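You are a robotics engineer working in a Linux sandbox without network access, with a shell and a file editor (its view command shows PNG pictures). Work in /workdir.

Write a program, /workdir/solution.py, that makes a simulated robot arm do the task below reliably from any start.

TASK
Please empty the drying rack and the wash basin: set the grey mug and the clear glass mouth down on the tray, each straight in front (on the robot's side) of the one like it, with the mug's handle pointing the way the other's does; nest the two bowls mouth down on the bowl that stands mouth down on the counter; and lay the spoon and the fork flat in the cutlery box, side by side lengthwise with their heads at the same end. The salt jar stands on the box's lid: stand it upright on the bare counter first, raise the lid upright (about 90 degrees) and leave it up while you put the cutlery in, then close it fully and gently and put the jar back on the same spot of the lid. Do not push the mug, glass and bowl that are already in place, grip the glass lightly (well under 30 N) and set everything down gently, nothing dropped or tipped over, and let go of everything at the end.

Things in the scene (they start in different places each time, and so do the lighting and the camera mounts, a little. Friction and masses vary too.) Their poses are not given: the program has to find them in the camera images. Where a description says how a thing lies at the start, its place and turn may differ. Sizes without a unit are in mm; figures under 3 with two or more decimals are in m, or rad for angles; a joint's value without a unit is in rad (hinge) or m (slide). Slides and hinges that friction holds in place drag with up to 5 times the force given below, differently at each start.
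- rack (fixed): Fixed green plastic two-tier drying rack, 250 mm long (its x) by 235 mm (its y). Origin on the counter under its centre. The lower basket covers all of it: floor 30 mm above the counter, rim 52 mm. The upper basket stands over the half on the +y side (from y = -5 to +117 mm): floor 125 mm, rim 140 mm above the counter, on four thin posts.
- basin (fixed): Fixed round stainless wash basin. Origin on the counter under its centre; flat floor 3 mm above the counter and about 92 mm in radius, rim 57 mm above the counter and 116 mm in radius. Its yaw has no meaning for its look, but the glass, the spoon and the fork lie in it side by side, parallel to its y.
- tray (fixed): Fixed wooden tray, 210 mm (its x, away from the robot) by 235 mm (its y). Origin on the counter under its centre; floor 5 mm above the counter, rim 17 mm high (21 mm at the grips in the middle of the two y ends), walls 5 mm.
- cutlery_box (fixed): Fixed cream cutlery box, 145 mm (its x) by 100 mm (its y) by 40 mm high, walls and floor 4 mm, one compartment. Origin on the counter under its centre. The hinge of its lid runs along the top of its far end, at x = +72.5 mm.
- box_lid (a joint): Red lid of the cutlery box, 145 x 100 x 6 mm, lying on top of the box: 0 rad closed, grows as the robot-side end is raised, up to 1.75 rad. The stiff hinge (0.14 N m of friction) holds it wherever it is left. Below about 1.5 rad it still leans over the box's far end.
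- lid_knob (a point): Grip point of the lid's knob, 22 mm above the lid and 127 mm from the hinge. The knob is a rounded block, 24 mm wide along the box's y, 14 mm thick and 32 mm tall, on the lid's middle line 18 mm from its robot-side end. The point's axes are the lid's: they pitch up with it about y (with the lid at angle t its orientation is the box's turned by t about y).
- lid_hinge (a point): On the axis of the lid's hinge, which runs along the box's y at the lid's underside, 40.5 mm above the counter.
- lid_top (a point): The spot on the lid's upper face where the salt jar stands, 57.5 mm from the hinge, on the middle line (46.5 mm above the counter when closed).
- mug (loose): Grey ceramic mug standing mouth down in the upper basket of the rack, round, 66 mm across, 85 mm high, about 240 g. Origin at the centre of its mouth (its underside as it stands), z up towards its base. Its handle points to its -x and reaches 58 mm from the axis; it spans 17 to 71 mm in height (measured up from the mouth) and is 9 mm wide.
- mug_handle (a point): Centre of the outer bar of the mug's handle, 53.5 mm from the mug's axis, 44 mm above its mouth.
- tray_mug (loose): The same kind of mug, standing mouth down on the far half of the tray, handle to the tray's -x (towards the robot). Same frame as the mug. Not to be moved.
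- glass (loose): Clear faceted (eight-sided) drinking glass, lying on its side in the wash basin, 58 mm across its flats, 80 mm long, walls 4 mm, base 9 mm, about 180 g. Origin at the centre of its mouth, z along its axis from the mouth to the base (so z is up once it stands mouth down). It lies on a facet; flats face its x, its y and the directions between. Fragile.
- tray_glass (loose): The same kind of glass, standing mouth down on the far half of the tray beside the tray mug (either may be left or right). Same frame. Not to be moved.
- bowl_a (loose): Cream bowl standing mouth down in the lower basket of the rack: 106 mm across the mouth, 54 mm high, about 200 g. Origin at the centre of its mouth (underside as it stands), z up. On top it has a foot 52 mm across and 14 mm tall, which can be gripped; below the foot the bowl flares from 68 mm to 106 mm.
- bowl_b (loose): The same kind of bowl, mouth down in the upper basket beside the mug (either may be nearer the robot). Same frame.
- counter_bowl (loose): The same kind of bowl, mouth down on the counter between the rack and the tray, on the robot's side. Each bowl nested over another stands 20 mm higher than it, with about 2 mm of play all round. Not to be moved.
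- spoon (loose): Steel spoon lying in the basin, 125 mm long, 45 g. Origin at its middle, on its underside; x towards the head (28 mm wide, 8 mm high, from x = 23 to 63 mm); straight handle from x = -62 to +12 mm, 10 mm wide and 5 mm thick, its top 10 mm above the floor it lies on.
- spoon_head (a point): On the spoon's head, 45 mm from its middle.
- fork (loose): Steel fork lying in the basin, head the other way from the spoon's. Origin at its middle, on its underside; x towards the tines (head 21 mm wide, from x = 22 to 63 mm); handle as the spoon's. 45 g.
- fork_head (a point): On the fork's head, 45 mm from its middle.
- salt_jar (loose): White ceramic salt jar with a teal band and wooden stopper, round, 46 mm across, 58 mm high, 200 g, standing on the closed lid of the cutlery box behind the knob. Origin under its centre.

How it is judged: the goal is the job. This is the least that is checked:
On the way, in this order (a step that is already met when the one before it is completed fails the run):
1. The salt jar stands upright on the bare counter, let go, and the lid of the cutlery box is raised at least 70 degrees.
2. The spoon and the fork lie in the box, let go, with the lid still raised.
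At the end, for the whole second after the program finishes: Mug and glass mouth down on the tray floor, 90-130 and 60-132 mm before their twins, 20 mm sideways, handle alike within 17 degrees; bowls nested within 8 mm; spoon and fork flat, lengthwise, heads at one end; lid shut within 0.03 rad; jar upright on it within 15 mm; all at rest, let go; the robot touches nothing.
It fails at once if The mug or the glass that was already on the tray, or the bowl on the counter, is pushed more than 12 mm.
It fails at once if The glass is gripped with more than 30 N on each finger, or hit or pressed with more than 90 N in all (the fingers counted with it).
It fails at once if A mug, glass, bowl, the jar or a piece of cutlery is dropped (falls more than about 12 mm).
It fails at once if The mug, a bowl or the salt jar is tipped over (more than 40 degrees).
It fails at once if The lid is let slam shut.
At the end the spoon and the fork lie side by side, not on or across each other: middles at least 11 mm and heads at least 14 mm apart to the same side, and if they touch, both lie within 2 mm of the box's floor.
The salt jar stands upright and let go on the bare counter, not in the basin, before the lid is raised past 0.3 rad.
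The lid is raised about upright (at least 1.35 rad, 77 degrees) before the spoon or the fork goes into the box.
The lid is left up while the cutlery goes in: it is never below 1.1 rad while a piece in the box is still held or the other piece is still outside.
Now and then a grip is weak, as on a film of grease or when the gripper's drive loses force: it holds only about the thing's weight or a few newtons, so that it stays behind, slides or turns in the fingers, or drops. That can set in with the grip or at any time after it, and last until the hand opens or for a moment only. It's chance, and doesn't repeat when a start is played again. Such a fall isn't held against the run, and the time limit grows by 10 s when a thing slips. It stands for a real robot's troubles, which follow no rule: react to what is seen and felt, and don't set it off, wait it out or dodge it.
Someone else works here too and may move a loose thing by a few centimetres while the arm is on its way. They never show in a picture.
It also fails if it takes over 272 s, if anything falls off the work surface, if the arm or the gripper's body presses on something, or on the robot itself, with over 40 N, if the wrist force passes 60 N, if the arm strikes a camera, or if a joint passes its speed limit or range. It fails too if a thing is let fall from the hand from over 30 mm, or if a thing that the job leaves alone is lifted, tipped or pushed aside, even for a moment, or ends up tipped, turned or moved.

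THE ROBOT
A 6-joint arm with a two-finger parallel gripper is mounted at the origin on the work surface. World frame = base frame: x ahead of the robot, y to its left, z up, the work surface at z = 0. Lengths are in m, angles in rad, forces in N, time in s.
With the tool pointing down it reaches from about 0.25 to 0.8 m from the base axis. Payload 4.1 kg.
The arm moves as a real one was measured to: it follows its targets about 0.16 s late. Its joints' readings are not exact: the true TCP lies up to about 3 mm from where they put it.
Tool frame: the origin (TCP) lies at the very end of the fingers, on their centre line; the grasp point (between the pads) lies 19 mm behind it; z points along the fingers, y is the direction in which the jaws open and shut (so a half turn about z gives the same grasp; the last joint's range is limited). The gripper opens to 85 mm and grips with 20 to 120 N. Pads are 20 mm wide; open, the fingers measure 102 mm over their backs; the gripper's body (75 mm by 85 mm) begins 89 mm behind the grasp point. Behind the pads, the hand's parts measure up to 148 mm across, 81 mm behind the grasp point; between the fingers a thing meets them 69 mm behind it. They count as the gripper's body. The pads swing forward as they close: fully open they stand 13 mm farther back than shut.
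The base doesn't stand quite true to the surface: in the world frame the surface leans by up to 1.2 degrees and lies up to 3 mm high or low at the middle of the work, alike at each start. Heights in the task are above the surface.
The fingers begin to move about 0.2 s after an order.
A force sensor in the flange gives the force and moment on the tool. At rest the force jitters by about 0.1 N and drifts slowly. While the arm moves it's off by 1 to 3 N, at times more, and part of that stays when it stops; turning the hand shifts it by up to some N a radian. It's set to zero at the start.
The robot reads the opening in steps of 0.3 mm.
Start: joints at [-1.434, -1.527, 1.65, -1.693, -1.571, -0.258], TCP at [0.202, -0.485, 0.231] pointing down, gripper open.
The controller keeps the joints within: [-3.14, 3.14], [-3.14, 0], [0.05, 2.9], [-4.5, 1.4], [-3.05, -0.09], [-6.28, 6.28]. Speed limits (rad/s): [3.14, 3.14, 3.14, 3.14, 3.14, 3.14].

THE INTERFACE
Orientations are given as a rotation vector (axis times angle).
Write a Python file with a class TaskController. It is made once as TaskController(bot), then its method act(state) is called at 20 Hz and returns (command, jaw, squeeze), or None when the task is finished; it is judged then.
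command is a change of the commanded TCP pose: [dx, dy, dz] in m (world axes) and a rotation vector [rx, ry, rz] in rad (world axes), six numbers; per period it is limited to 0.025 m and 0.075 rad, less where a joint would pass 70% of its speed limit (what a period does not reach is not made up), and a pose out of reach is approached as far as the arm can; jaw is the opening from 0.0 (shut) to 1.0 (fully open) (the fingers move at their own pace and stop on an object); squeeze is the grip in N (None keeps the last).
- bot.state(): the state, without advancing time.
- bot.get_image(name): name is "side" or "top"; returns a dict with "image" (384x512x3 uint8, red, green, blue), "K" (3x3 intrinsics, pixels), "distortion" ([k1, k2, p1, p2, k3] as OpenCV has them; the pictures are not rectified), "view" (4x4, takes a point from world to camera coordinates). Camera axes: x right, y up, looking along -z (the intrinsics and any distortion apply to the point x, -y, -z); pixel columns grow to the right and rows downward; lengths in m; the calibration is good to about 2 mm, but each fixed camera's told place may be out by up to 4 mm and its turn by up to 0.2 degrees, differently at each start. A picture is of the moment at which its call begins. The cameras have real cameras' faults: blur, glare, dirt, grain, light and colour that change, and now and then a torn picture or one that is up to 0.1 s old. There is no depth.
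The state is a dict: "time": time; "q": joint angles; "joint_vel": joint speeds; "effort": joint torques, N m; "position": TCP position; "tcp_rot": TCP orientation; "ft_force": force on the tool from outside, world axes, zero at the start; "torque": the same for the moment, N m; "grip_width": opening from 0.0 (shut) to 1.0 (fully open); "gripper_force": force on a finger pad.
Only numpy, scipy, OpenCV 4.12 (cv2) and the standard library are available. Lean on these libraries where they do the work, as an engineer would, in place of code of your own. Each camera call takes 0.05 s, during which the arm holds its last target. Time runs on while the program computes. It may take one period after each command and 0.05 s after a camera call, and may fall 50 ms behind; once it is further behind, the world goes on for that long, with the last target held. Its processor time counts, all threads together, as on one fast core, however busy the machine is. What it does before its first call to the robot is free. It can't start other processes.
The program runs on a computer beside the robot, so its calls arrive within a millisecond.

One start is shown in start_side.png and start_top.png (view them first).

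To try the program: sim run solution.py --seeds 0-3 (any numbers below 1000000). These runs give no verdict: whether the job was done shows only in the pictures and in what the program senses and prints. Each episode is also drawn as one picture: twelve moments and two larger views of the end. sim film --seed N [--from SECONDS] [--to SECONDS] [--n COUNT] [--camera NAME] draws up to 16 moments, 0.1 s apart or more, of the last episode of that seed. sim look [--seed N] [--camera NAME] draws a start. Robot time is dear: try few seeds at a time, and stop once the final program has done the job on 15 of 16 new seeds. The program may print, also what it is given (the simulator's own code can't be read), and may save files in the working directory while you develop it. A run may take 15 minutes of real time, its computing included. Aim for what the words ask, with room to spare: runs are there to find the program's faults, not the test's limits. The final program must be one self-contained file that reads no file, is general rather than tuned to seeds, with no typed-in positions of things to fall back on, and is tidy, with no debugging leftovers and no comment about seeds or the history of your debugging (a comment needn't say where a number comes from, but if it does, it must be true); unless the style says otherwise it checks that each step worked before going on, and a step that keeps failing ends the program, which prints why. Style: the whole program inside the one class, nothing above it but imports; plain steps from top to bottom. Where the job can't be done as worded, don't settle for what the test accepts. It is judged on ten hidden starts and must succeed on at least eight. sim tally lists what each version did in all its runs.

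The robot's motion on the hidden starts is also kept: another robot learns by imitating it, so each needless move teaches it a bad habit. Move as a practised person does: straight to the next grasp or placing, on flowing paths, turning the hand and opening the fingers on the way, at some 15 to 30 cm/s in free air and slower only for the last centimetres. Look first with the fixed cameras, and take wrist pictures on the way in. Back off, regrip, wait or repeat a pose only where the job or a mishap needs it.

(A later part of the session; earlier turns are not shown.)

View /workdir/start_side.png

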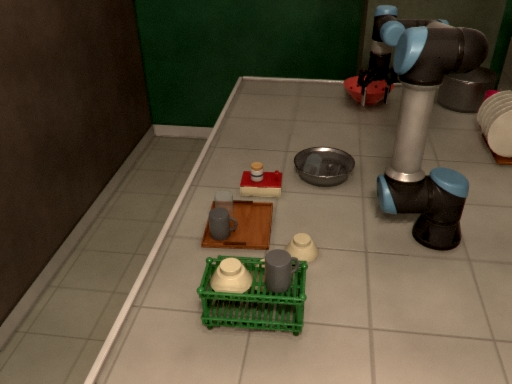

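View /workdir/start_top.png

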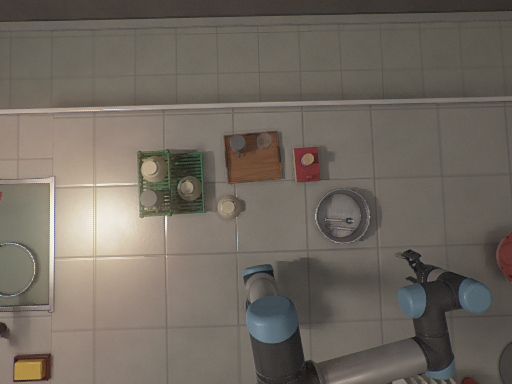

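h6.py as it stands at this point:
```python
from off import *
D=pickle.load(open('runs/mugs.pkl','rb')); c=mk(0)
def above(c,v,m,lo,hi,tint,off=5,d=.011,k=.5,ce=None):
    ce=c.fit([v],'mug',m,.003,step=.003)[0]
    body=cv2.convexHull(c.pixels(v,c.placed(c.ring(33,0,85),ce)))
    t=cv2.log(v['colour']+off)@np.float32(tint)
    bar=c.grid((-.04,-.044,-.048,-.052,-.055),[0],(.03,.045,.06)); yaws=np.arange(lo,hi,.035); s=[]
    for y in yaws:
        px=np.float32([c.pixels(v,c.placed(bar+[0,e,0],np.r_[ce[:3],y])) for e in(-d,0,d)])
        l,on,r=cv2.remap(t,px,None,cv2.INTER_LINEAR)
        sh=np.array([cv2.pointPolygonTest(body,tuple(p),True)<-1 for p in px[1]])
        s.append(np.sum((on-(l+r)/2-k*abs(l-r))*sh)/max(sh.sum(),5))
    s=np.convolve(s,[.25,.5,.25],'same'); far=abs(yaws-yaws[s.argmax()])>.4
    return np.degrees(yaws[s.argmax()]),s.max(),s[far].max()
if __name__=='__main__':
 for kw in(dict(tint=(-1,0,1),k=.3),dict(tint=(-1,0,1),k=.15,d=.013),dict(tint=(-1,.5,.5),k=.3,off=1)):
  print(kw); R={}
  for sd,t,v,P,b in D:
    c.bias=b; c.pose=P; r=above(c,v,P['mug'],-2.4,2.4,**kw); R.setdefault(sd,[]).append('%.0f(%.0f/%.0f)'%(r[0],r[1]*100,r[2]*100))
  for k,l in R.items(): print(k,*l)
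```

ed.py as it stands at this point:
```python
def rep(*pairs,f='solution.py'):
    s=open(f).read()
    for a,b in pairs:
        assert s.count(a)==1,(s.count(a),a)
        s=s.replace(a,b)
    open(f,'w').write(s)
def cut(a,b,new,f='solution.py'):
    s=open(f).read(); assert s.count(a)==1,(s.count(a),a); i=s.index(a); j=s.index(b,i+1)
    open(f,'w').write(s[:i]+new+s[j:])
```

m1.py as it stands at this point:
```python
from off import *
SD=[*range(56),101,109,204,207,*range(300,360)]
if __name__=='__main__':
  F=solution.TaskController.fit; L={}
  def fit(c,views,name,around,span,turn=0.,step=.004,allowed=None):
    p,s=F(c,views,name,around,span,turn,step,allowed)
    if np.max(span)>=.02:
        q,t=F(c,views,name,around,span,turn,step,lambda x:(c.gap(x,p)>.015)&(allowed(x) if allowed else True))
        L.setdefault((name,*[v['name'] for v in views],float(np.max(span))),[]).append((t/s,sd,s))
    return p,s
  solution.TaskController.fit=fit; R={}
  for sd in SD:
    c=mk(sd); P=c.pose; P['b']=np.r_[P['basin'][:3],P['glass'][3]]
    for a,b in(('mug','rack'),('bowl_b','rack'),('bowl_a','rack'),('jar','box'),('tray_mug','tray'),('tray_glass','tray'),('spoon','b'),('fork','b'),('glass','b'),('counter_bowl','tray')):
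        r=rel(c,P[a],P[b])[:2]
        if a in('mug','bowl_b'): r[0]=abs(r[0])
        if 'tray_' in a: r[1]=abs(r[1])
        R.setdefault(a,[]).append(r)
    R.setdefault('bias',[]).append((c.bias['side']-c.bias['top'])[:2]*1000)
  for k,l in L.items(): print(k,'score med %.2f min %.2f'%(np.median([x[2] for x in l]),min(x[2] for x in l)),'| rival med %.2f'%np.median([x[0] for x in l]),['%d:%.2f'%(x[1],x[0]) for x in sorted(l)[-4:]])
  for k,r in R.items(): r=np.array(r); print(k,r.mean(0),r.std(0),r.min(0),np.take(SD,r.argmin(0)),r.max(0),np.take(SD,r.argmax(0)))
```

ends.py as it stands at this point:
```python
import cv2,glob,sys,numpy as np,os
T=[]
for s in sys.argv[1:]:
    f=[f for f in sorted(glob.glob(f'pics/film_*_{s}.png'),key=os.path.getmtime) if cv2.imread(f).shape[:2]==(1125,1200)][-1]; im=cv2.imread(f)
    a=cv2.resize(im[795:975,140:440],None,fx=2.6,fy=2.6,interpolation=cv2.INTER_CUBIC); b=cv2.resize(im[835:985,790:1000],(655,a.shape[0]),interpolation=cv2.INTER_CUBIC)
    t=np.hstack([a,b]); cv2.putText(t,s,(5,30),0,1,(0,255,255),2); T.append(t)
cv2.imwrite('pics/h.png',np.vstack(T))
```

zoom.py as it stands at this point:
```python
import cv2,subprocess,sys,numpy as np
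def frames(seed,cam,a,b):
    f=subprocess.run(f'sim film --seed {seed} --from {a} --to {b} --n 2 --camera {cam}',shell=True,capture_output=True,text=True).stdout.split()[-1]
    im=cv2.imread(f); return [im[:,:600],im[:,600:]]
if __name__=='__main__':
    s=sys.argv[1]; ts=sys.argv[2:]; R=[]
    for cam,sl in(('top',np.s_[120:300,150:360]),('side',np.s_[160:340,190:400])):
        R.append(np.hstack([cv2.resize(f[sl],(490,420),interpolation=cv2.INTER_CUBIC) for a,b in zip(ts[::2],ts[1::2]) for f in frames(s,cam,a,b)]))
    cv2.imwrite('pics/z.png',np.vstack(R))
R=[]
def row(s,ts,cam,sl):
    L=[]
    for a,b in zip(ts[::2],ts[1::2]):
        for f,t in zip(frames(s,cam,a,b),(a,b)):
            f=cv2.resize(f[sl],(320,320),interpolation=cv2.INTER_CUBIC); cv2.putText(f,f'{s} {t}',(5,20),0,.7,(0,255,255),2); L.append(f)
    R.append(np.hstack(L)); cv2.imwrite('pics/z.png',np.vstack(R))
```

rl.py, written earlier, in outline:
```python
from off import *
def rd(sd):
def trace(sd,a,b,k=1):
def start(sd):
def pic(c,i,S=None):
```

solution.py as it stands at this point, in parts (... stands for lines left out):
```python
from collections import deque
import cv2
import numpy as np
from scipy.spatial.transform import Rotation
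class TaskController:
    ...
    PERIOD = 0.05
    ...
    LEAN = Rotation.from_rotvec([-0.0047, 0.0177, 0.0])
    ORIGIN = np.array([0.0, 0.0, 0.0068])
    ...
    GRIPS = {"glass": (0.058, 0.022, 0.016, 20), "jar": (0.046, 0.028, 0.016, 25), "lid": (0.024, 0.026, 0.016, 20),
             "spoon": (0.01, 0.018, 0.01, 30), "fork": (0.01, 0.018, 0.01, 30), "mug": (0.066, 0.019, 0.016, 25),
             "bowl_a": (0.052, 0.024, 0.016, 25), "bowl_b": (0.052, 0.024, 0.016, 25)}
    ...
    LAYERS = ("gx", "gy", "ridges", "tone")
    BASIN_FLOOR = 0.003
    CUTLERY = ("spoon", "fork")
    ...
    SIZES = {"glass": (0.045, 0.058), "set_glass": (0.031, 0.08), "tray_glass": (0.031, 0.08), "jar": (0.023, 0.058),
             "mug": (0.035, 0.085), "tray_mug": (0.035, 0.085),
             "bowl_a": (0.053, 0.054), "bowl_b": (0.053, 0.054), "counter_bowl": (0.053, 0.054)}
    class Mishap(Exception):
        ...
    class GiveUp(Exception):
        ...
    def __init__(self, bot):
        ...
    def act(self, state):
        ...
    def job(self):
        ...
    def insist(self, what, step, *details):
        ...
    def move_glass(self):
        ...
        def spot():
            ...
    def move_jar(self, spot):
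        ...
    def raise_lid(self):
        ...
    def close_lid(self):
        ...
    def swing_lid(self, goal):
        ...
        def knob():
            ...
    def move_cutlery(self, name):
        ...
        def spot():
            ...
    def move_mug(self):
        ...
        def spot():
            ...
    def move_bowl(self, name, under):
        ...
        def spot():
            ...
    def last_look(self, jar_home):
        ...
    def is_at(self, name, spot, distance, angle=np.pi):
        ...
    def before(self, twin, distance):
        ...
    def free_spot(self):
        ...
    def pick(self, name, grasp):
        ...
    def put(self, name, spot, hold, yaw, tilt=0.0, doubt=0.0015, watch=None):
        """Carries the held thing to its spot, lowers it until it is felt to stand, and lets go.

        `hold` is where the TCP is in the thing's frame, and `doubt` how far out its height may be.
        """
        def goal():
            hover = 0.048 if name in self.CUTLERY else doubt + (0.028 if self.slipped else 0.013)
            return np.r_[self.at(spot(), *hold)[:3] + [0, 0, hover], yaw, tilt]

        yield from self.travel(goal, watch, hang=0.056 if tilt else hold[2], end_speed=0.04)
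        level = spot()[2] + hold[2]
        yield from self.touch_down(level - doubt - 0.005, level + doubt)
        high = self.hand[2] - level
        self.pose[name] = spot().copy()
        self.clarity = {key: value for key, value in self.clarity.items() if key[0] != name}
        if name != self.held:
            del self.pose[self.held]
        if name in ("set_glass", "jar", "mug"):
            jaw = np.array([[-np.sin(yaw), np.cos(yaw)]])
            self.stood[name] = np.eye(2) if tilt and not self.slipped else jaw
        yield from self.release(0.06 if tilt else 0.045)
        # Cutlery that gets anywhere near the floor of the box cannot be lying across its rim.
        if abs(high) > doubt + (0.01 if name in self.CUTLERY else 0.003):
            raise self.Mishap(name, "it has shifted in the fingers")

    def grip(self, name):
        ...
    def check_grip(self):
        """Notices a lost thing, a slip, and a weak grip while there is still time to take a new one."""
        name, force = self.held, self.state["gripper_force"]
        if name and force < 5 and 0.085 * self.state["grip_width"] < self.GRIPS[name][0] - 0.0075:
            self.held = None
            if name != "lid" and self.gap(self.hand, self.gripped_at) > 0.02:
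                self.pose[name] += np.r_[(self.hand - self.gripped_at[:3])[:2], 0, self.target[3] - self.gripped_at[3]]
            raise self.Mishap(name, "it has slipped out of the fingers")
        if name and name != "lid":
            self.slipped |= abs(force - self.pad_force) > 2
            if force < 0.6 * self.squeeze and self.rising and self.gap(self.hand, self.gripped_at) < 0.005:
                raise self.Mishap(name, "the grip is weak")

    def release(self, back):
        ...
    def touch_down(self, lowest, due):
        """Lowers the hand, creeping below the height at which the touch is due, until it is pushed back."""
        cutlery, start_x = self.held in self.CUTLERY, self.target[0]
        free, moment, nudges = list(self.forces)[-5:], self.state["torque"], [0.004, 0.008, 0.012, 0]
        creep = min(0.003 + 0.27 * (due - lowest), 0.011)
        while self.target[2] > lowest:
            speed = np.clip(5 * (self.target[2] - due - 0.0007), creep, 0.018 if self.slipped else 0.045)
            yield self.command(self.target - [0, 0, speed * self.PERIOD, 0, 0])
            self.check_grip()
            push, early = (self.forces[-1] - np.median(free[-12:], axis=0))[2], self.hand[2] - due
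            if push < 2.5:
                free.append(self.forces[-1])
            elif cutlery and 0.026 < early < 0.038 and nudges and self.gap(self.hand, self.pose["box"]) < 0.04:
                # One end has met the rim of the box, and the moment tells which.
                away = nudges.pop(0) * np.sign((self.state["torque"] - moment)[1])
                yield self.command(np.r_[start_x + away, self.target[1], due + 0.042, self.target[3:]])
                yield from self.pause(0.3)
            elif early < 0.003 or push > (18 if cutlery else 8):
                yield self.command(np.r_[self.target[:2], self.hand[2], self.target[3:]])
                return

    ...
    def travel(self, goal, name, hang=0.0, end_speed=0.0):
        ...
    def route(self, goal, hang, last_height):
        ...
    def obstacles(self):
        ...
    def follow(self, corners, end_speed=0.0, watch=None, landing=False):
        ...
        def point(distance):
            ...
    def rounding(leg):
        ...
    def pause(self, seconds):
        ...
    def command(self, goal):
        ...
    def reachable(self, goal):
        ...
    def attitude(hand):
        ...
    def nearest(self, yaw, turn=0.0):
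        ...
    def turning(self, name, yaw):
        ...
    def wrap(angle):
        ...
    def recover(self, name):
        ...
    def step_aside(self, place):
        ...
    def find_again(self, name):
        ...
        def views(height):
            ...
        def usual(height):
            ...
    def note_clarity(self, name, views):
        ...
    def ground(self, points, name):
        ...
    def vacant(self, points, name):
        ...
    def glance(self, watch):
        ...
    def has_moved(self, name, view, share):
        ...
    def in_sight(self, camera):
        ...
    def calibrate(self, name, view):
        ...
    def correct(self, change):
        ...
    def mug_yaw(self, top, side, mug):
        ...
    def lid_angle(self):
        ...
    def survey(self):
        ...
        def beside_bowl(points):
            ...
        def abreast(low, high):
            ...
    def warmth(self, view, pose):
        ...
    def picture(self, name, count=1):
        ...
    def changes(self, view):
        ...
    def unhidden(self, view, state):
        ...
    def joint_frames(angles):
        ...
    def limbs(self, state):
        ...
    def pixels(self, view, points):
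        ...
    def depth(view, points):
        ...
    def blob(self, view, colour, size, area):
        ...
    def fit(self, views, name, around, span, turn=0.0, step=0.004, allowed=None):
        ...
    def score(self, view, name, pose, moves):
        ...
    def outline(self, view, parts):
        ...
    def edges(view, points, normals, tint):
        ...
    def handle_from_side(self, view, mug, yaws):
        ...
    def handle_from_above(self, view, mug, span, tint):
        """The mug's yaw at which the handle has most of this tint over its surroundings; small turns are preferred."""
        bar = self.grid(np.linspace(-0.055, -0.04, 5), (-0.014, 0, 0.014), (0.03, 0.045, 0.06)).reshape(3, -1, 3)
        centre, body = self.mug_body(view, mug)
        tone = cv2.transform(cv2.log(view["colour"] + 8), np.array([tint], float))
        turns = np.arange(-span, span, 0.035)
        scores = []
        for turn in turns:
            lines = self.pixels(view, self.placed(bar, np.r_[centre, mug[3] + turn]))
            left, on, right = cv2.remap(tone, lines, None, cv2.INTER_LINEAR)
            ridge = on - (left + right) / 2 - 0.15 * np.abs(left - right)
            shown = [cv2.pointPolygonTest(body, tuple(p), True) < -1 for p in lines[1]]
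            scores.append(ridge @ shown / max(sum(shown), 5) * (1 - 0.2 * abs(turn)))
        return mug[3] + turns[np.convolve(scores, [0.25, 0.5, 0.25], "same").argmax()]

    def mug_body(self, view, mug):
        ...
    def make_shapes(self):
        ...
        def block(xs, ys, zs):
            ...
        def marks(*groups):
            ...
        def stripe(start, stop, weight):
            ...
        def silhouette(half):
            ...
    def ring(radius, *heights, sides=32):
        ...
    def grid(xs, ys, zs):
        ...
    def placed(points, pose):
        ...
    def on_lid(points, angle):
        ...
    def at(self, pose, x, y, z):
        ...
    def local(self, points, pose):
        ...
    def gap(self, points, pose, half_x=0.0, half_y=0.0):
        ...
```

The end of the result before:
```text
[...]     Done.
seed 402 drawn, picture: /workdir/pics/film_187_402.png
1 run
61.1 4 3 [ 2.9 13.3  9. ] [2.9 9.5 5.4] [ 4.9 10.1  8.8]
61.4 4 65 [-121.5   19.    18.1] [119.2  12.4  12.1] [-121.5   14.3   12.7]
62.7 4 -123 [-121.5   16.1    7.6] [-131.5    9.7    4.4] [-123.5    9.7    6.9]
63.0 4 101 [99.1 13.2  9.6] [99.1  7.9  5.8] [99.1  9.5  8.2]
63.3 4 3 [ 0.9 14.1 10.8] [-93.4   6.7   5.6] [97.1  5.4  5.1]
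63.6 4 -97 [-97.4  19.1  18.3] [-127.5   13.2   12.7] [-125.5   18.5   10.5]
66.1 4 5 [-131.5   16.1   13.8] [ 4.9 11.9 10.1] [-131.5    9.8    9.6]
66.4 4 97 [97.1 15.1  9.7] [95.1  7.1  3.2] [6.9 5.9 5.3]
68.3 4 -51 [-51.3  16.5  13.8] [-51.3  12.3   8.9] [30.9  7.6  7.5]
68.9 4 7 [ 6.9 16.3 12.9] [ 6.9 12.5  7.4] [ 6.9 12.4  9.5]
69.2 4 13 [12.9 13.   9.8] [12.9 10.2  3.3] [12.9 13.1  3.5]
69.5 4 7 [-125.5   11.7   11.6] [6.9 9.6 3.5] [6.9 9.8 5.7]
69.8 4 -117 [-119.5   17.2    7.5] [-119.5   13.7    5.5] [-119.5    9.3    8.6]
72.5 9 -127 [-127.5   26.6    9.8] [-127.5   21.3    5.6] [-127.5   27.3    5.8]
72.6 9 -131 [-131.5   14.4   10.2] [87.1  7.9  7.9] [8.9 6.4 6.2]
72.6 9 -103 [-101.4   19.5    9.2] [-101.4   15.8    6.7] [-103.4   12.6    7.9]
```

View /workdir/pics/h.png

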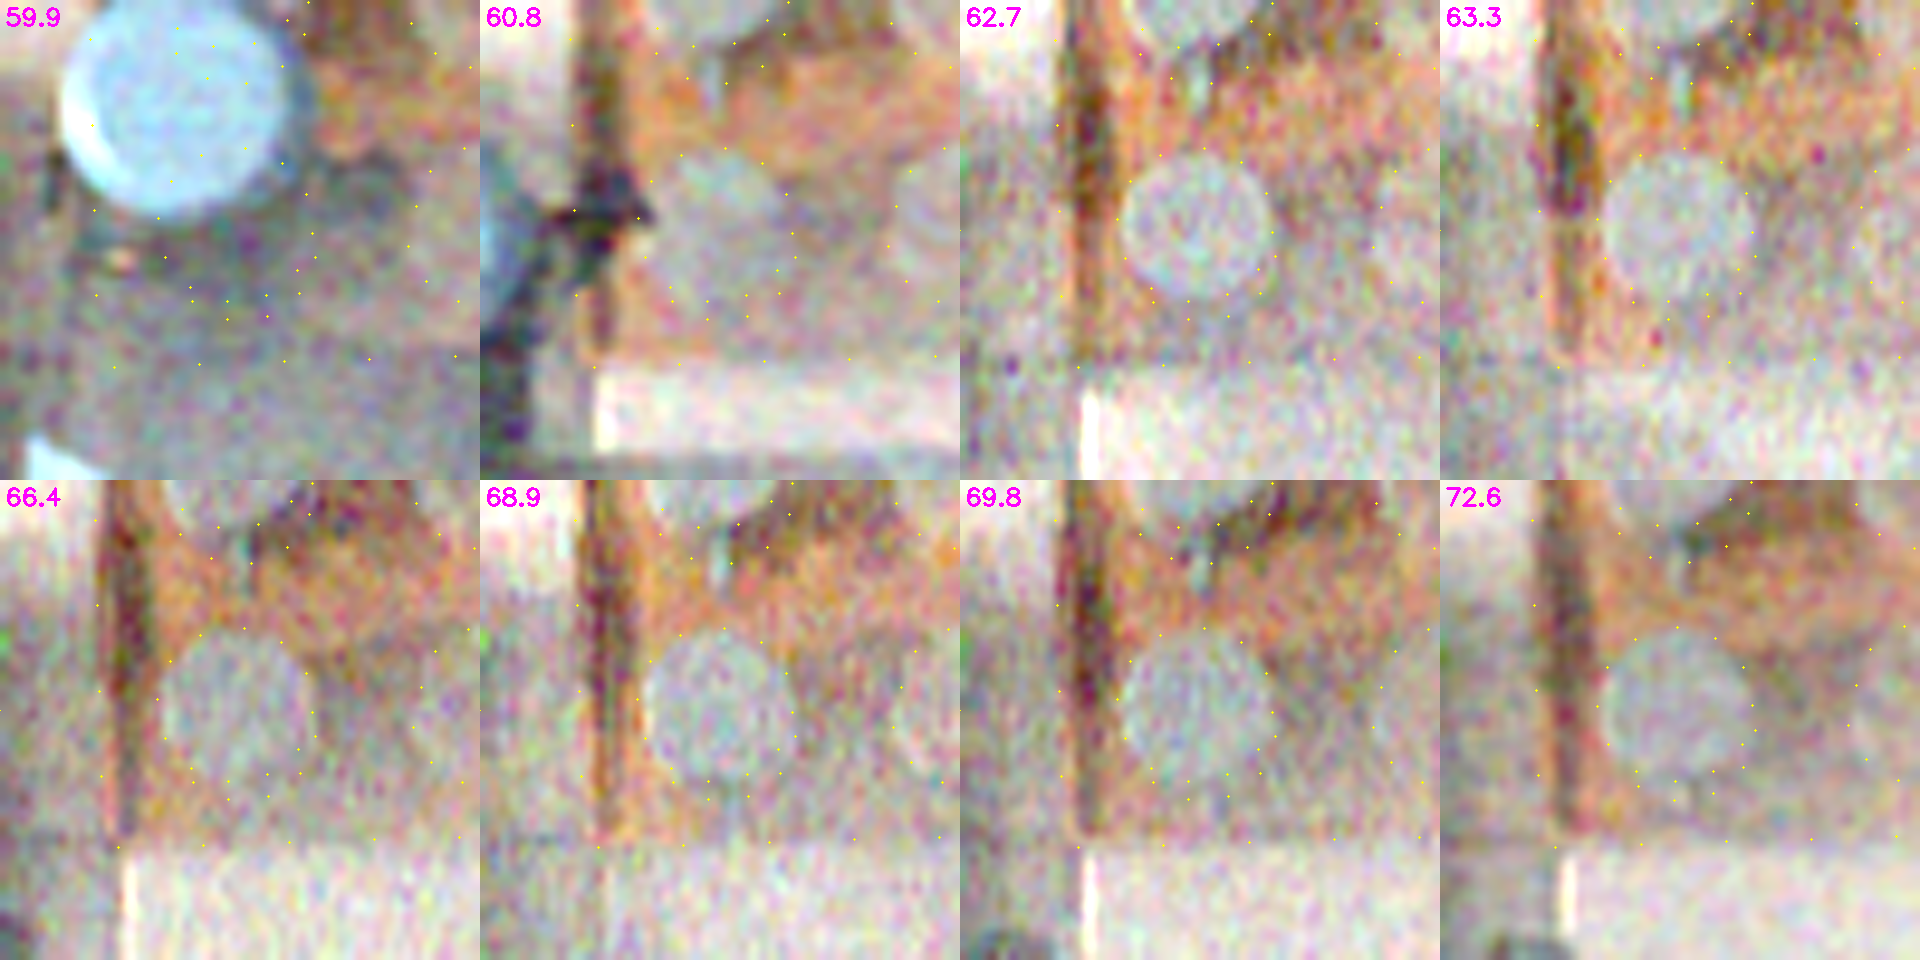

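```bash
cd /workdir && export OPENBLAS_NUM_THREADS=1; cat > h10.py <<'E'
from h6 import *
def curve(v,m,b):
    c.bias=b; bar=c.grid(np.linspace(-0.055,-0.04,5),(-0.014,0,0.014),(0.03,0.045,0.06)).reshape(3,-1,3); ce,body=c.mug_body(v,m)
    tone=cv2.transform(cv2.log(v['colour']+8),np.array([[-1,.5,.5]])); o=[]
    for y in Y:
        L=c.pixels(v,c.placed(bar,np.r_[ce,y])); l,on,r=cv2.remap(tone,L,None,1); sh=np.array([cv2.pointPolygonTest(body,tuple(p),True)<-1 for p in L[1]])
        o.append(((on-(l+r)/2)@sh,abs(l-r)@sh,sh.sum()))
    return np.array(o).T
Y=np.arange(-3.14,3.14,.035); C=[]
for sd,t,v,P,b in D:
    c.pose=P; o=curve(v,P['mug'],b); C.append((sd,o,.09 if sd==402 else c.mug_yaw(v,None,np.r_[P['mug'][:3],0])))
for k in(.15,.3):
 for n in(5,10):
  for pr in(.2,.5,1):
   for off in(0,.05):
    out=[]
    for err in(0,.4,-.4,1,-1,2,-2):
      bad=0
      for sd,(a,b,m),t in C:
        tu=wrap(Y-t-err); s=np.convolve(((a-k*b)/np.maximum(m,n)+off)/(1+pr*abs(tu)),[.25,.5,.25],'same'); bad+=abs(Y[s.argmax()]-t)>.17
      out.append(int(bad))
    print(k,n,pr,off,out,len(C))
E
python3 h10.py
```

```text
0.15 5 0.2 0 [11, 14, 14, 18, 17, 36, 34] 159
0.15 5 0.2 0.05 [10, 12, 12, 17, 16, 37, 36] 159
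0.15 5 0.5 0 [9, 10, 10, 16, 14, 47, 43] 159
0.15 5 0.5 0.05 [5, 8, 9, 16, 14, 50, 52] 159
0.15 5 1 0 [2, 8, 8, 16, 12, 54, 54] 159
0.15 5 1 0.05 [1, 5, 5, 15, 14, 69, 64] 159
0.15 10 0.2 0 [11, 14, 14, 18, 17, 36, 34] 159
0.15 10 0.2 0.05 [10, 12, 12, 17, 16, 37, 36] 159
0.15 10 0.5 0 [9, 10, 10, 16, 14, 47, 43] 159
0.15 10 0.5 0.05 [5, 8, 9, 16, 14, 50, 52] 159
0.15 10 1 0 [2, 8, 8, 16, 12, 54, 54] 159
0.15 10 1 0.05 [1, 5, 5, 15, 14, 69, 64] 159
0.3 5 0.2 0 [13, 14, 14, 19, 17, 39, 38] 159
0.3 5 0.2 0.05 [10, 13, 13, 19, 16, 40, 38] 159
0.3 5 0.5 0 [9, 9, 10, 16, 14, 48, 48] 159
0.3 5 0.5 0.05 [5, 9, 8, 17, 14, 53, 54] 159
0.3 5 1 0 [3, 9, 9, 16, 15, 53, 53] 159
0.3 5 1 0.05 [2, 4, 5, 15, 13, 70, 64] 159
0.3 10 0.2 0 [13, 14, 14, 19, 17, 39, 38] 159
0.3 10 0.2 0.05 [10, 13, 13, 19, 16, 40, 38] 159
0.3 10 0.5 0 [9, 9, 10, 16, 14, 48, 48] 159
0.3 10 0.5 0.05 [5, 9, 8, 17, 14, 53, 54] 159
0.3 10 1 0 [3, 9, 9, 16, 15, 53, 53] 159
0.3 10 1 0.05 [2, 4, 5, 15, 13, 70, 64] 159
```

```bash
cd /workdir && export OPENBLAS_NUM_THREADS=1; python3 - <<'E'
from ed import *
rep(('''            scores.append(ridge @ shown / max(sum(shown), 5) * (1 - 0.2 * abs(turn)))''','''            scores.append((0.05 + ridge @ shown / max(sum(shown), 5)) / (1 + abs(turn)))'''))
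E
cat > m4.py <<'E'
from m1 import *
rng=np.random.default_rng(0);B={}
for sd in SD[::3]:
    c=mk(sd); P=c.pose; c.state=c.bot.state()
    for n in('mug','bowl_a','bowl_b','jar','glass','spoon','fork'):
      for d in(.004,.03):
        t=P[n].copy(); a=rng.uniform(0,6.28); P[n]=t+[d*np.cos(a),d*np.sin(a),0,0]
        try: c.find_again(n); e=c.gap(P[n],t)*1000+(abs(wrap(P[n][3]-t[3]))>.3)*100
        except (c.GiveUp,KeyError): e=999
        P.pop('set_glass',None); B.setdefault((n,d),[]).append(e); P[n]=t
for n,b in B.items(): b=np.array(b); print(n,len(b),b[b>6])
E
python3 m4.py; sed -n '/def find_again/,/def note_clarity/p' solution.py
```

```text
('mug', 0.004) 40 [100.1]
('mug', 0.03) 40 [8.7 6.5]
('bowl_a', 0.004) 40 []
('bowl_a', 0.03) 40 [7.3]
('bowl_b', 0.004) 40 []
('bowl_b', 0.03) 40 [7.4 6.5 6.8 6.3 8.4 7.3]
('jar', 0.004) 40 []
('jar', 0.03) 40 [6.2]
('glass', 0.004) 40 [ 8.3  6.2 15.6]
('glass', 0.03) 40 [12.   9.1  9.9 11.8  8.3  7.2  6.   7.5  8.2  8.5  7.7  6.5  8.9  9.   6.2 10.  31.  15.6 13.4]
('spoon', 0.004) 40 []
('spoon', 0.03) 40 [  9.2  10.8  10.2 137.9  49.4  39.   35.4  46.6  11.5   6.1 107.7  12.4 113.9   6.3   9.   47.3 112.    9.4 113.4   8.4 113.8 153.8  12.5   7.    8.9]
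('fork', 0.004) 40 []
('fork', 0.03) 40 [ 13.1  15.1  16.    6.1  26.7  19.  152.4  15.7 130.6  33.7  30.5   6.2  33.9  43.3  43.    6.5]
    def find_again(self, name):
        """Looks for a thing where it was last known to be and, failing that, on every surface round about."""
        both = top, side = self.picture("top", 3), self.picture("side", 3)
        changes = [self.changes(view) for view in both]
        last = self.pose.pop(name)
        self.stood.pop(name, None)

        def views(height):
            faint = height != self.BASIN_FLOOR if name in self.CUTLERY else height == 0 and "glass" in name
            return (changes if faint else both)[:2 if "glass" in name or (name == "mug" and height > 0.1) else 1]

        def usual(height):
            if name in self.CUTLERY:
                return 0.85 if height == self.BASIN_FLOOR else 0.55
            return 0.45 if name in ("set_glass", "jar") else 0.3

        found, score = self.fit(views(last[2]), name, last, 0.016, 0.3 * (name in ("glass", *self.CUTLERY)))
        score *= self.ground(found[None], name)[0] == found[2]
        # The place where it is expected has the benefit of the doubt.
        finds = [(1.4 * score / usual(last[2]), name, found)]
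        if score < usual(last[2]):
            for shape in ("glass", "set_glass") if "glass" in name else (name,):
                # The glass's two ends look alike, so it is taken to have turned the shorter way.
                turn = np.pi if shape in self.CUTLERY else np.pi / 2 if shape == "glass" else 0
                heights = self.ground(last[:3] + self.grid(*[np.linspace(-0.1, 0.1, 21)] * 2, [0]), shape)
                for height in np.unique(heights[heights >= 0]):
                    found, score = self.fit(views(height), shape, np.r_[last[:2], height, last[3]], 0.1, turn,
                                            step={"glass": 0.005, "mug": 0.003}.get(shape, 0.004),
                                            allowed=lambda p: (self.ground(p, shape) == height) & self.vacant(p, shape))
                    finds.append((score / usual(height), shape, found))
        score, name, found = max(finds, key=lambda find: find[0])
        if score < 0.65:
            raise self.GiveUp(f"the {name} is nowhere to be seen in a pose in which it can be gripped")
        if name == "mug":
            found[3] = self.mug_yaw(top, side, found)
        self.pose[name] = found
        self.note_clarity(name, (top, side))

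    def note_clarity(self, name, views):
```

```bash
cd /workdir && export OPENBLAS_NUM_THREADS=1; python3 - <<'E'
from ed import *
rep(("score *= self.ground(found[None], name)[0] == found[2]","score *= self.ground(found[None], name)[0] == found[2] and self.gap(found, last) < 0.014"),("1.4 * score","1.2 * score"),("score < 0.65:","score < 0.6:"))
E
python3 m4.py; awk 'length>120{print NR": "$0}' solution.py; md5sum solution.py; sim run solution.py --seeds 500-503; python3 ends.py 500 501 502 503
```

View /workdir/pics/h.png

```text
('mug', 0.004) 40 [100.1]
('mug', 0.03) 40 []
('bowl_a', 0.004) 40 []
('bowl_a', 0.03) 40 []
('bowl_b', 0.004) 40 []
('bowl_b', 0.03) 40 []
('jar', 0.004) 40 []
('jar', 0.03) 40 []
('glass', 0.004) 40 [ 8.3  6.2 15.5]
('glass', 0.03) 40 [12.   8.3  6.2 31.  15.6]
('spoon', 0.004) 40 []
('spoon', 0.03) 40 [114.8 137.9 109.6 107.7 113.9 135.7 112.  113.4 113.8 153.8 139.2 137.2]
('fork', 0.004) 40 []
('fork', 0.03) 40 [138.3  26.7  19.  152.4 127.6 151.  130.6 138.8  43.3]
830334ae59317c326fb0acc1bd18f8d6  solution.py
seed 500: ran (75.58 s, 0.43 s of it while the program computed)
  peaks (forces smoothed over 0.04 s; joint_speed as a share of its limit): {'wrist_N': 45.4, 'joint_speed': 0.6}
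  printed:
    15.9 s, trying to stand the jar on the counter: it has shifted in the fingers.
    Done.
seed 501: ran (77.83 s, 0.33 s of it while the program computed)
  peaks (forces smoothed over 0.04 s; joint_speed as a share of its limit): {'wrist_N': 19.07, 'joint_speed': 0.6}
  printed:
    13.7 s, trying to stand the jar on the counter: the grip is weak.
    Done.
seed 502: ran (87.18 s, 0.33 s of it while the program computed)
  peaks (forces smoothed over 0.04 s; joint_speed as a share of its limit): {'wrist_N': 16.93, 'joint_speed': 0.51}
  printed:
    33.3 s, trying to lay the fork in the box: it has moved and is partly hidden.
    37.6 s, trying to lay the fork in the box: the grip is weak.
    63.0 s, trying to set the mug on the tray: it has slipped out of the fingers.
    Done.
seed 503: ran (84.88 s, 0.42 s of it while the program computed)
  peaks (forces smoothed over 0.04 s; joint_speed as a share of its limit): {'wrist_N': 18.75, 'joint_speed': 0.59}
  printed:
    33.7 s, trying to lay the fork in the box: the grip is weak.
    It has slipped out.
    38.5 s, trying to lay the fork in the box: the grip is weak.
    It has slipped out.
    Done.
seed 500 drawn, picture: /workdir/pics/film_191_500.png
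seed 501 drawn, picture: /workdir/pics/film_191_501.png
seed 502 drawn, picture: /workdir/pics/film_191_502.png
seed 503 drawn, picture: /workdir/pics/film_191_503.png
4 run
```

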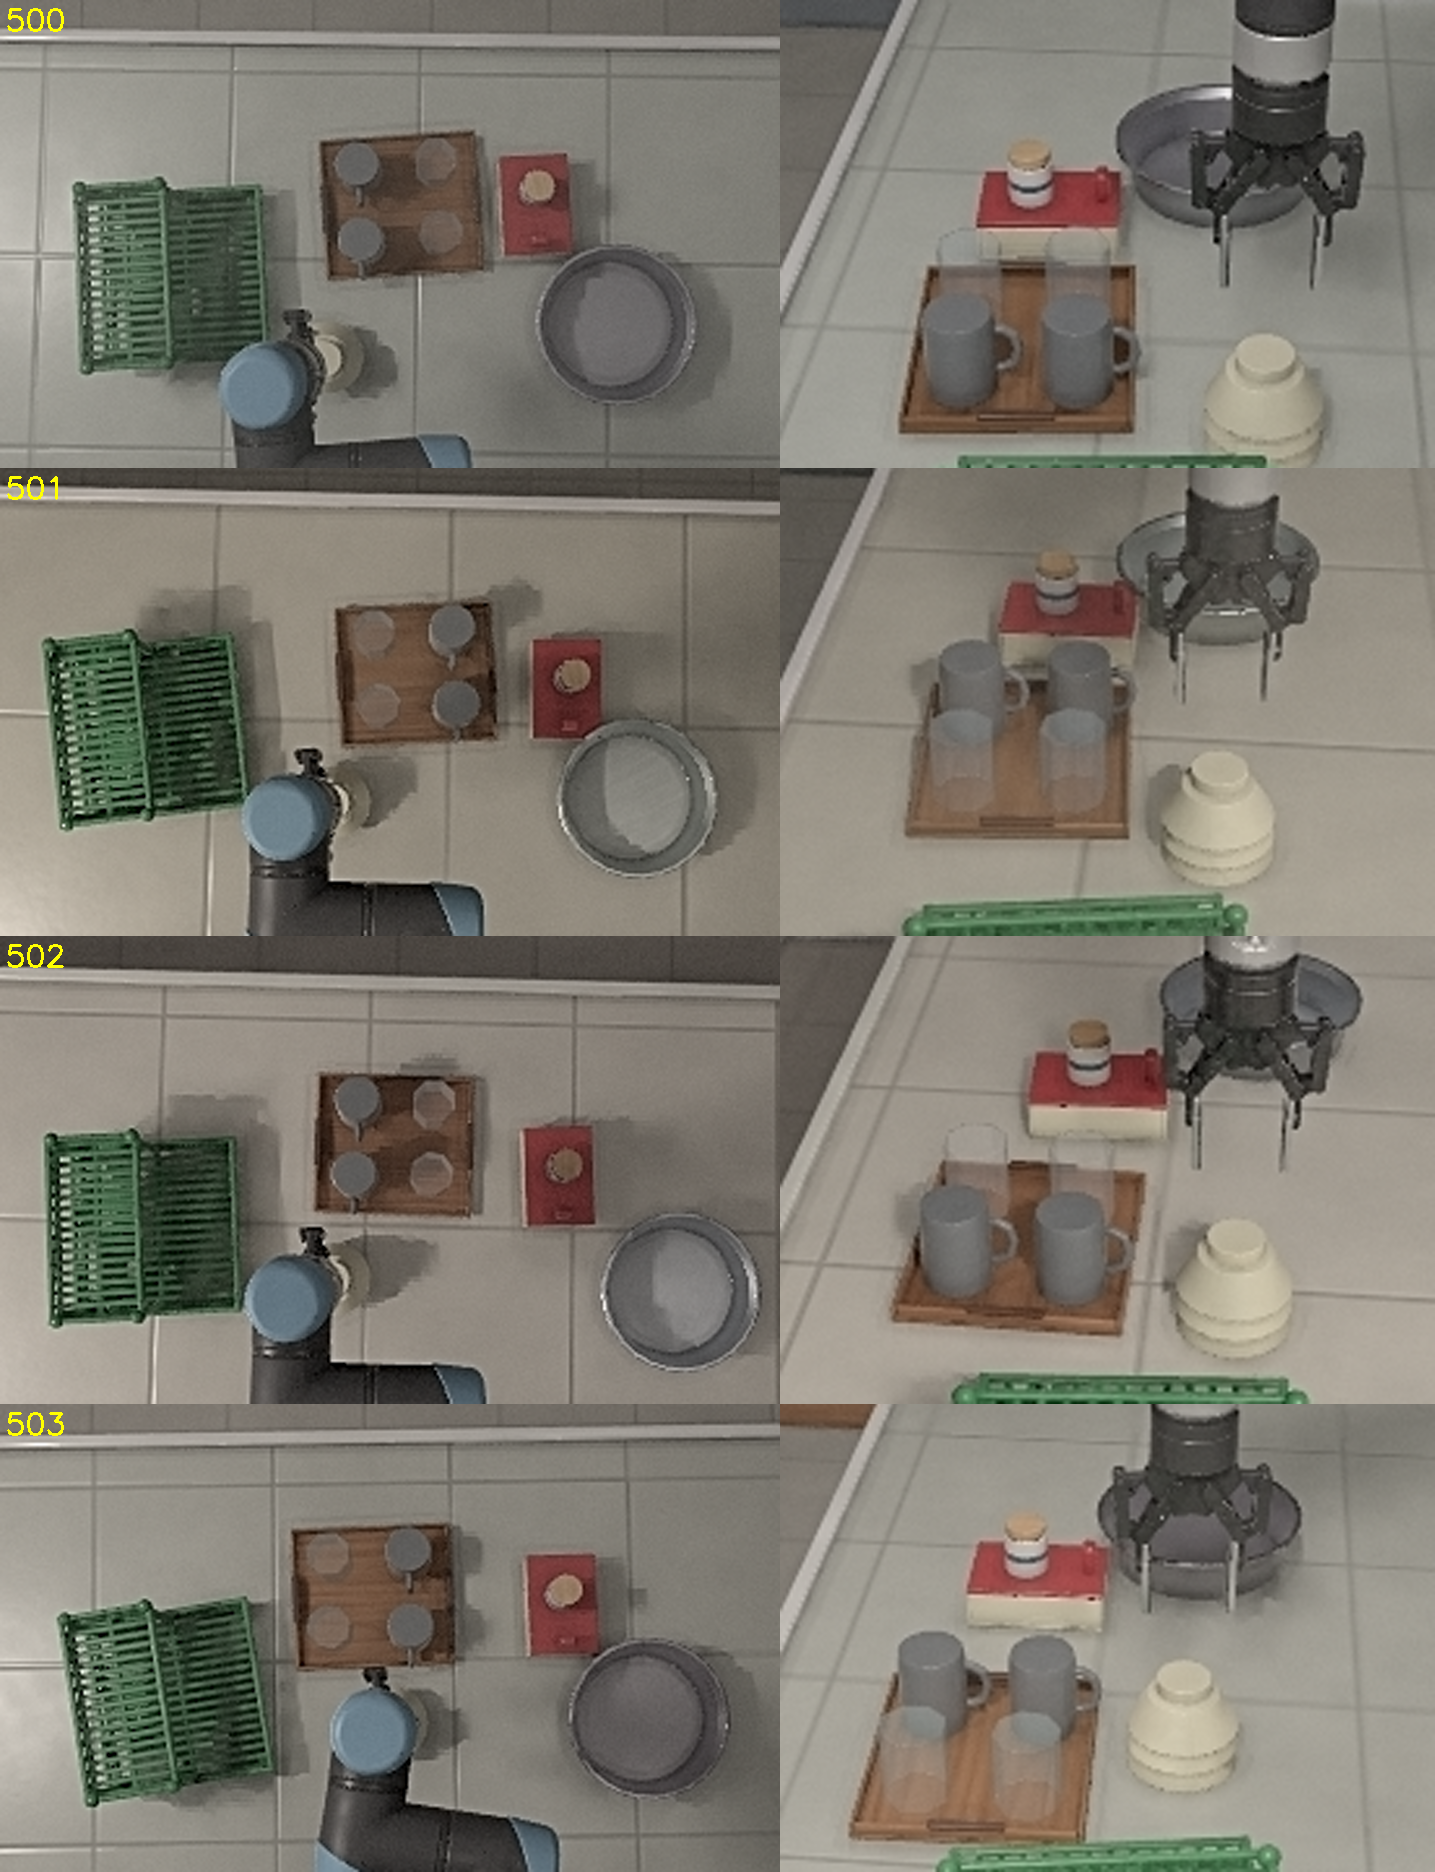

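```bash
cd /workdir && export OPENBLAS_NUM_THREADS=1; python3 - <<'E'
from zoom import *
row(500,(13.2,13.8,14.3,14.7,14.9,15.1),'side',np.s_[170:270,260:360])
row(502,(0,31,35.3,41.5,43,45),'top',np.s_[150:270,310:430])
from rl import *
import itertools
for sd in(9,10,11,60,61,62,63,109,402):
    S=rd(sd)[1]; o=[]
    for h,g in itertools.groupby(S,lambda s:s['held']):
        g=list(g)
        if h in('jar','mug','glass','bowl_a','bowl_b'):
            i=next((i for i,s in enumerate(g) if s['hand'][2]>g[0]['hand'][2]+.004),None)
            if i is None: continue
            f=np.array([s['gripper_force'] for s in g[i:-8]]); o.append('%s %.2f/%.2f z%.0f'%(h,np.ptp(f),abs(np.diff(f)).max(),g[-1]['hand'][2]*1000))
    print(sd,' | '.join(o))
E
```

View /workdir/pics/z.png

```text
9 glass 0.06/0.01 z37 | jar 4.88/2.91 z62 | jar 0.04/0.01 z15 | jar 0.03/0.01 z61 | mug 0.04/0.01 z44 | bowl_a 0.00/0.00 z60 | bowl_b 0.02/0.02 z80
10 glass 0.18/0.01 z44 | jar 0.01/0.00 z15 | jar 0.03/0.01 z61 | mug 0.02/0.01 z44 | bowl_a 2.99/1.58 z70 | bowl_a 0.02/0.02 z60 | bowl_b 0.01/0.01 z80
11 glass 0.16/0.02 z45 | jar 0.04/0.01 z15 | jar 0.02/0.01 z61 | mug 0.04/0.01 z44 | bowl_a 0.01/0.00 z60 | bowl_b 1.75/1.49 z165 | bowl_b 0.02/0.02 z80
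60 glass 0.06/0.01 z41 | jar 0.01/0.00 z15 | jar 2.93/1.57 z15 | jar 0.02/0.01 z61 | mug 0.02/0.00 z44 | bowl_a 0.02/0.02 z60 | bowl_b 0.02/0.02 z80
Traceback (most recent call last):
  File "<stdin>", line 13, in <module>
ValueError: zero-size array to reduction operation maximum which has no identity
```

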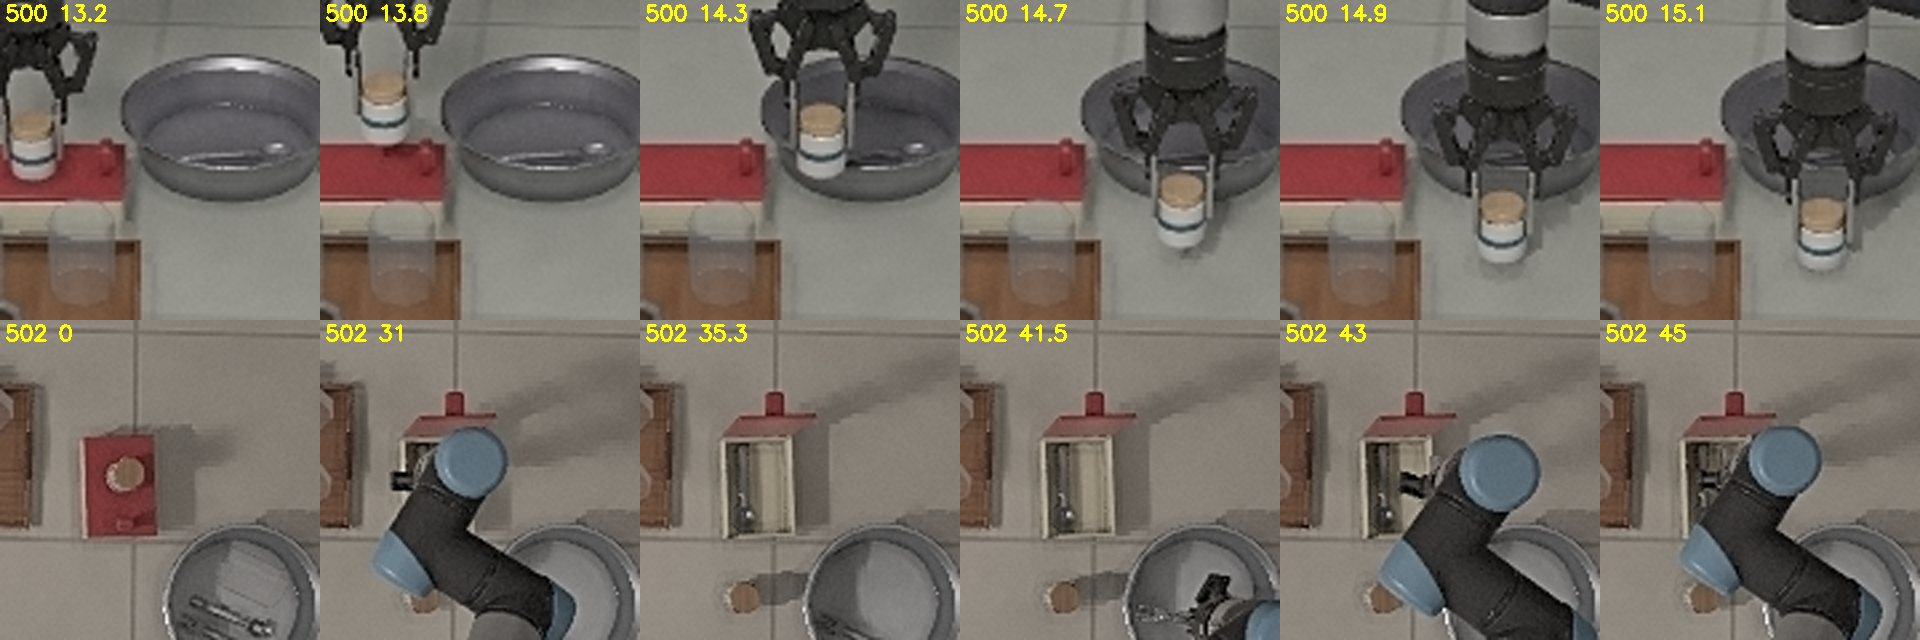

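```bash
cd /workdir && export OPENBLAS_NUM_THREADS=1; python3 - <<'E'
from ed import *
rep(('''            self.slipped |= abs(force - self.pad_force) > 2
''','''            # Once the thing is in the air, the force on the pads stays steady unless it slides.
            aloft = np.linalg.norm(self.hand - self.gripped_at[:3]) > 0.007
            self.slipped |= abs(force - self.pad_force) > (0.4 if aloft else 2)
            self.pad_force = self.pad_force if aloft else force
'''),
('''hang=0.056 if tilt else hold[2], end_speed=0.04)
        level = spot()[2] + hold[2]
''','''hang=0.056 if tilt else hold[2], end_speed=0.03)
        level, firm = spot()[2] + hold[2], not self.slipped
'''),('if tilt and not self.slipped else jaw','if tilt and firm else jaw'),
('''        creep = min(0.003 + 0.27 * (due - lowest), 0.011)
''','''        creep = min(0.003 + 0.27 * (due - lowest), 0.011)
        brisk = 0.045 if cutlery else 0.03
'''),('0.018 if self.slipped else 0.045)','0.018 if self.slipped else brisk)'),
('''                # The glass's two ends look alike, so it is taken to have turned the shorter way.
                turn = np.pi if shape in self.CUTLERY else np.pi / 2 if shape == "glass" else 0
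''','''                # The two ends of a long thing are hard to tell apart, so it is taken to have turned the shorter way.
                turn = np.pi / 2 if shape in ("glass", *self.CUTLERY) else 0
'''))
from rl import *
import itertools
n=0
for sd in(6,7,8,9,10,11,60,61,62,63,109,402):
    S=rd(sd)[1]
    for h,g in itertools.groupby(S,lambda s:s['held']):
        g=list(g)
        if h in(None,'lid'): continue
        n+=1; ref=g[0]['gripper_force']
        for s in g[:-6]:
            al=np.linalg.norm(s['hand']-g[0]['hand'])>.007; f=s['gripper_force']
            if abs(f-ref)>(.4 if al else 2): print(sd,h,'t+%.1f of %.1f'%(s['time']-g[0]['time'],g[-1]['time']-g[0]['time']),al,'%.2f'%(f-ref),'range %.1f'%np.ptp([x['gripper_force'] for x in g]),'z %.1f'%(g[-1]['hand'][2]*1000)); break
            if not al: ref=f
print(n)
E
python3 m4.py | grep -E "spoon|fork"; awk 'length>120{print NR": "$0}' solution.py
```

```text
7 mug t+0.7 of 3.8 True -0.95 range 7.7 z 49.4
9 jar t+0.2 of 2.2 False -16.46 range 19.0 z 61.5
9 fork t+0.5 of 5.6 True -29.90 range 33.6 z 8.5
10 fork t+1.6 of 6.0 True -29.69 range 35.1 z 10.6
10 bowl_a t+0.2 of 2.1 False -16.19 range 21.3 z 70.2
11 bowl_b t+0.1 of 2.1 False -18.22 range 23.7 z 164.9
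60 jar t+0.1 of 2.0 False -16.23 range 20.6 z 15.0
61 bowl_a t+0.2 of 0.6 False -8.06 range 25.9 z 86.5
62 bowl_b t+1.1 of 4.2 True -14.11 range 20.1 z 82.7
63 jar t+0.3 of 3.2 True 2.45 range 3.5 z 17.9
104
('spoon', 0.004) 40 []
('spoon', 0.03) 40 [50.8]
('fork', 0.004) 40 []
('fork', 0.03) 40 [26.7 19.  43.3]
```

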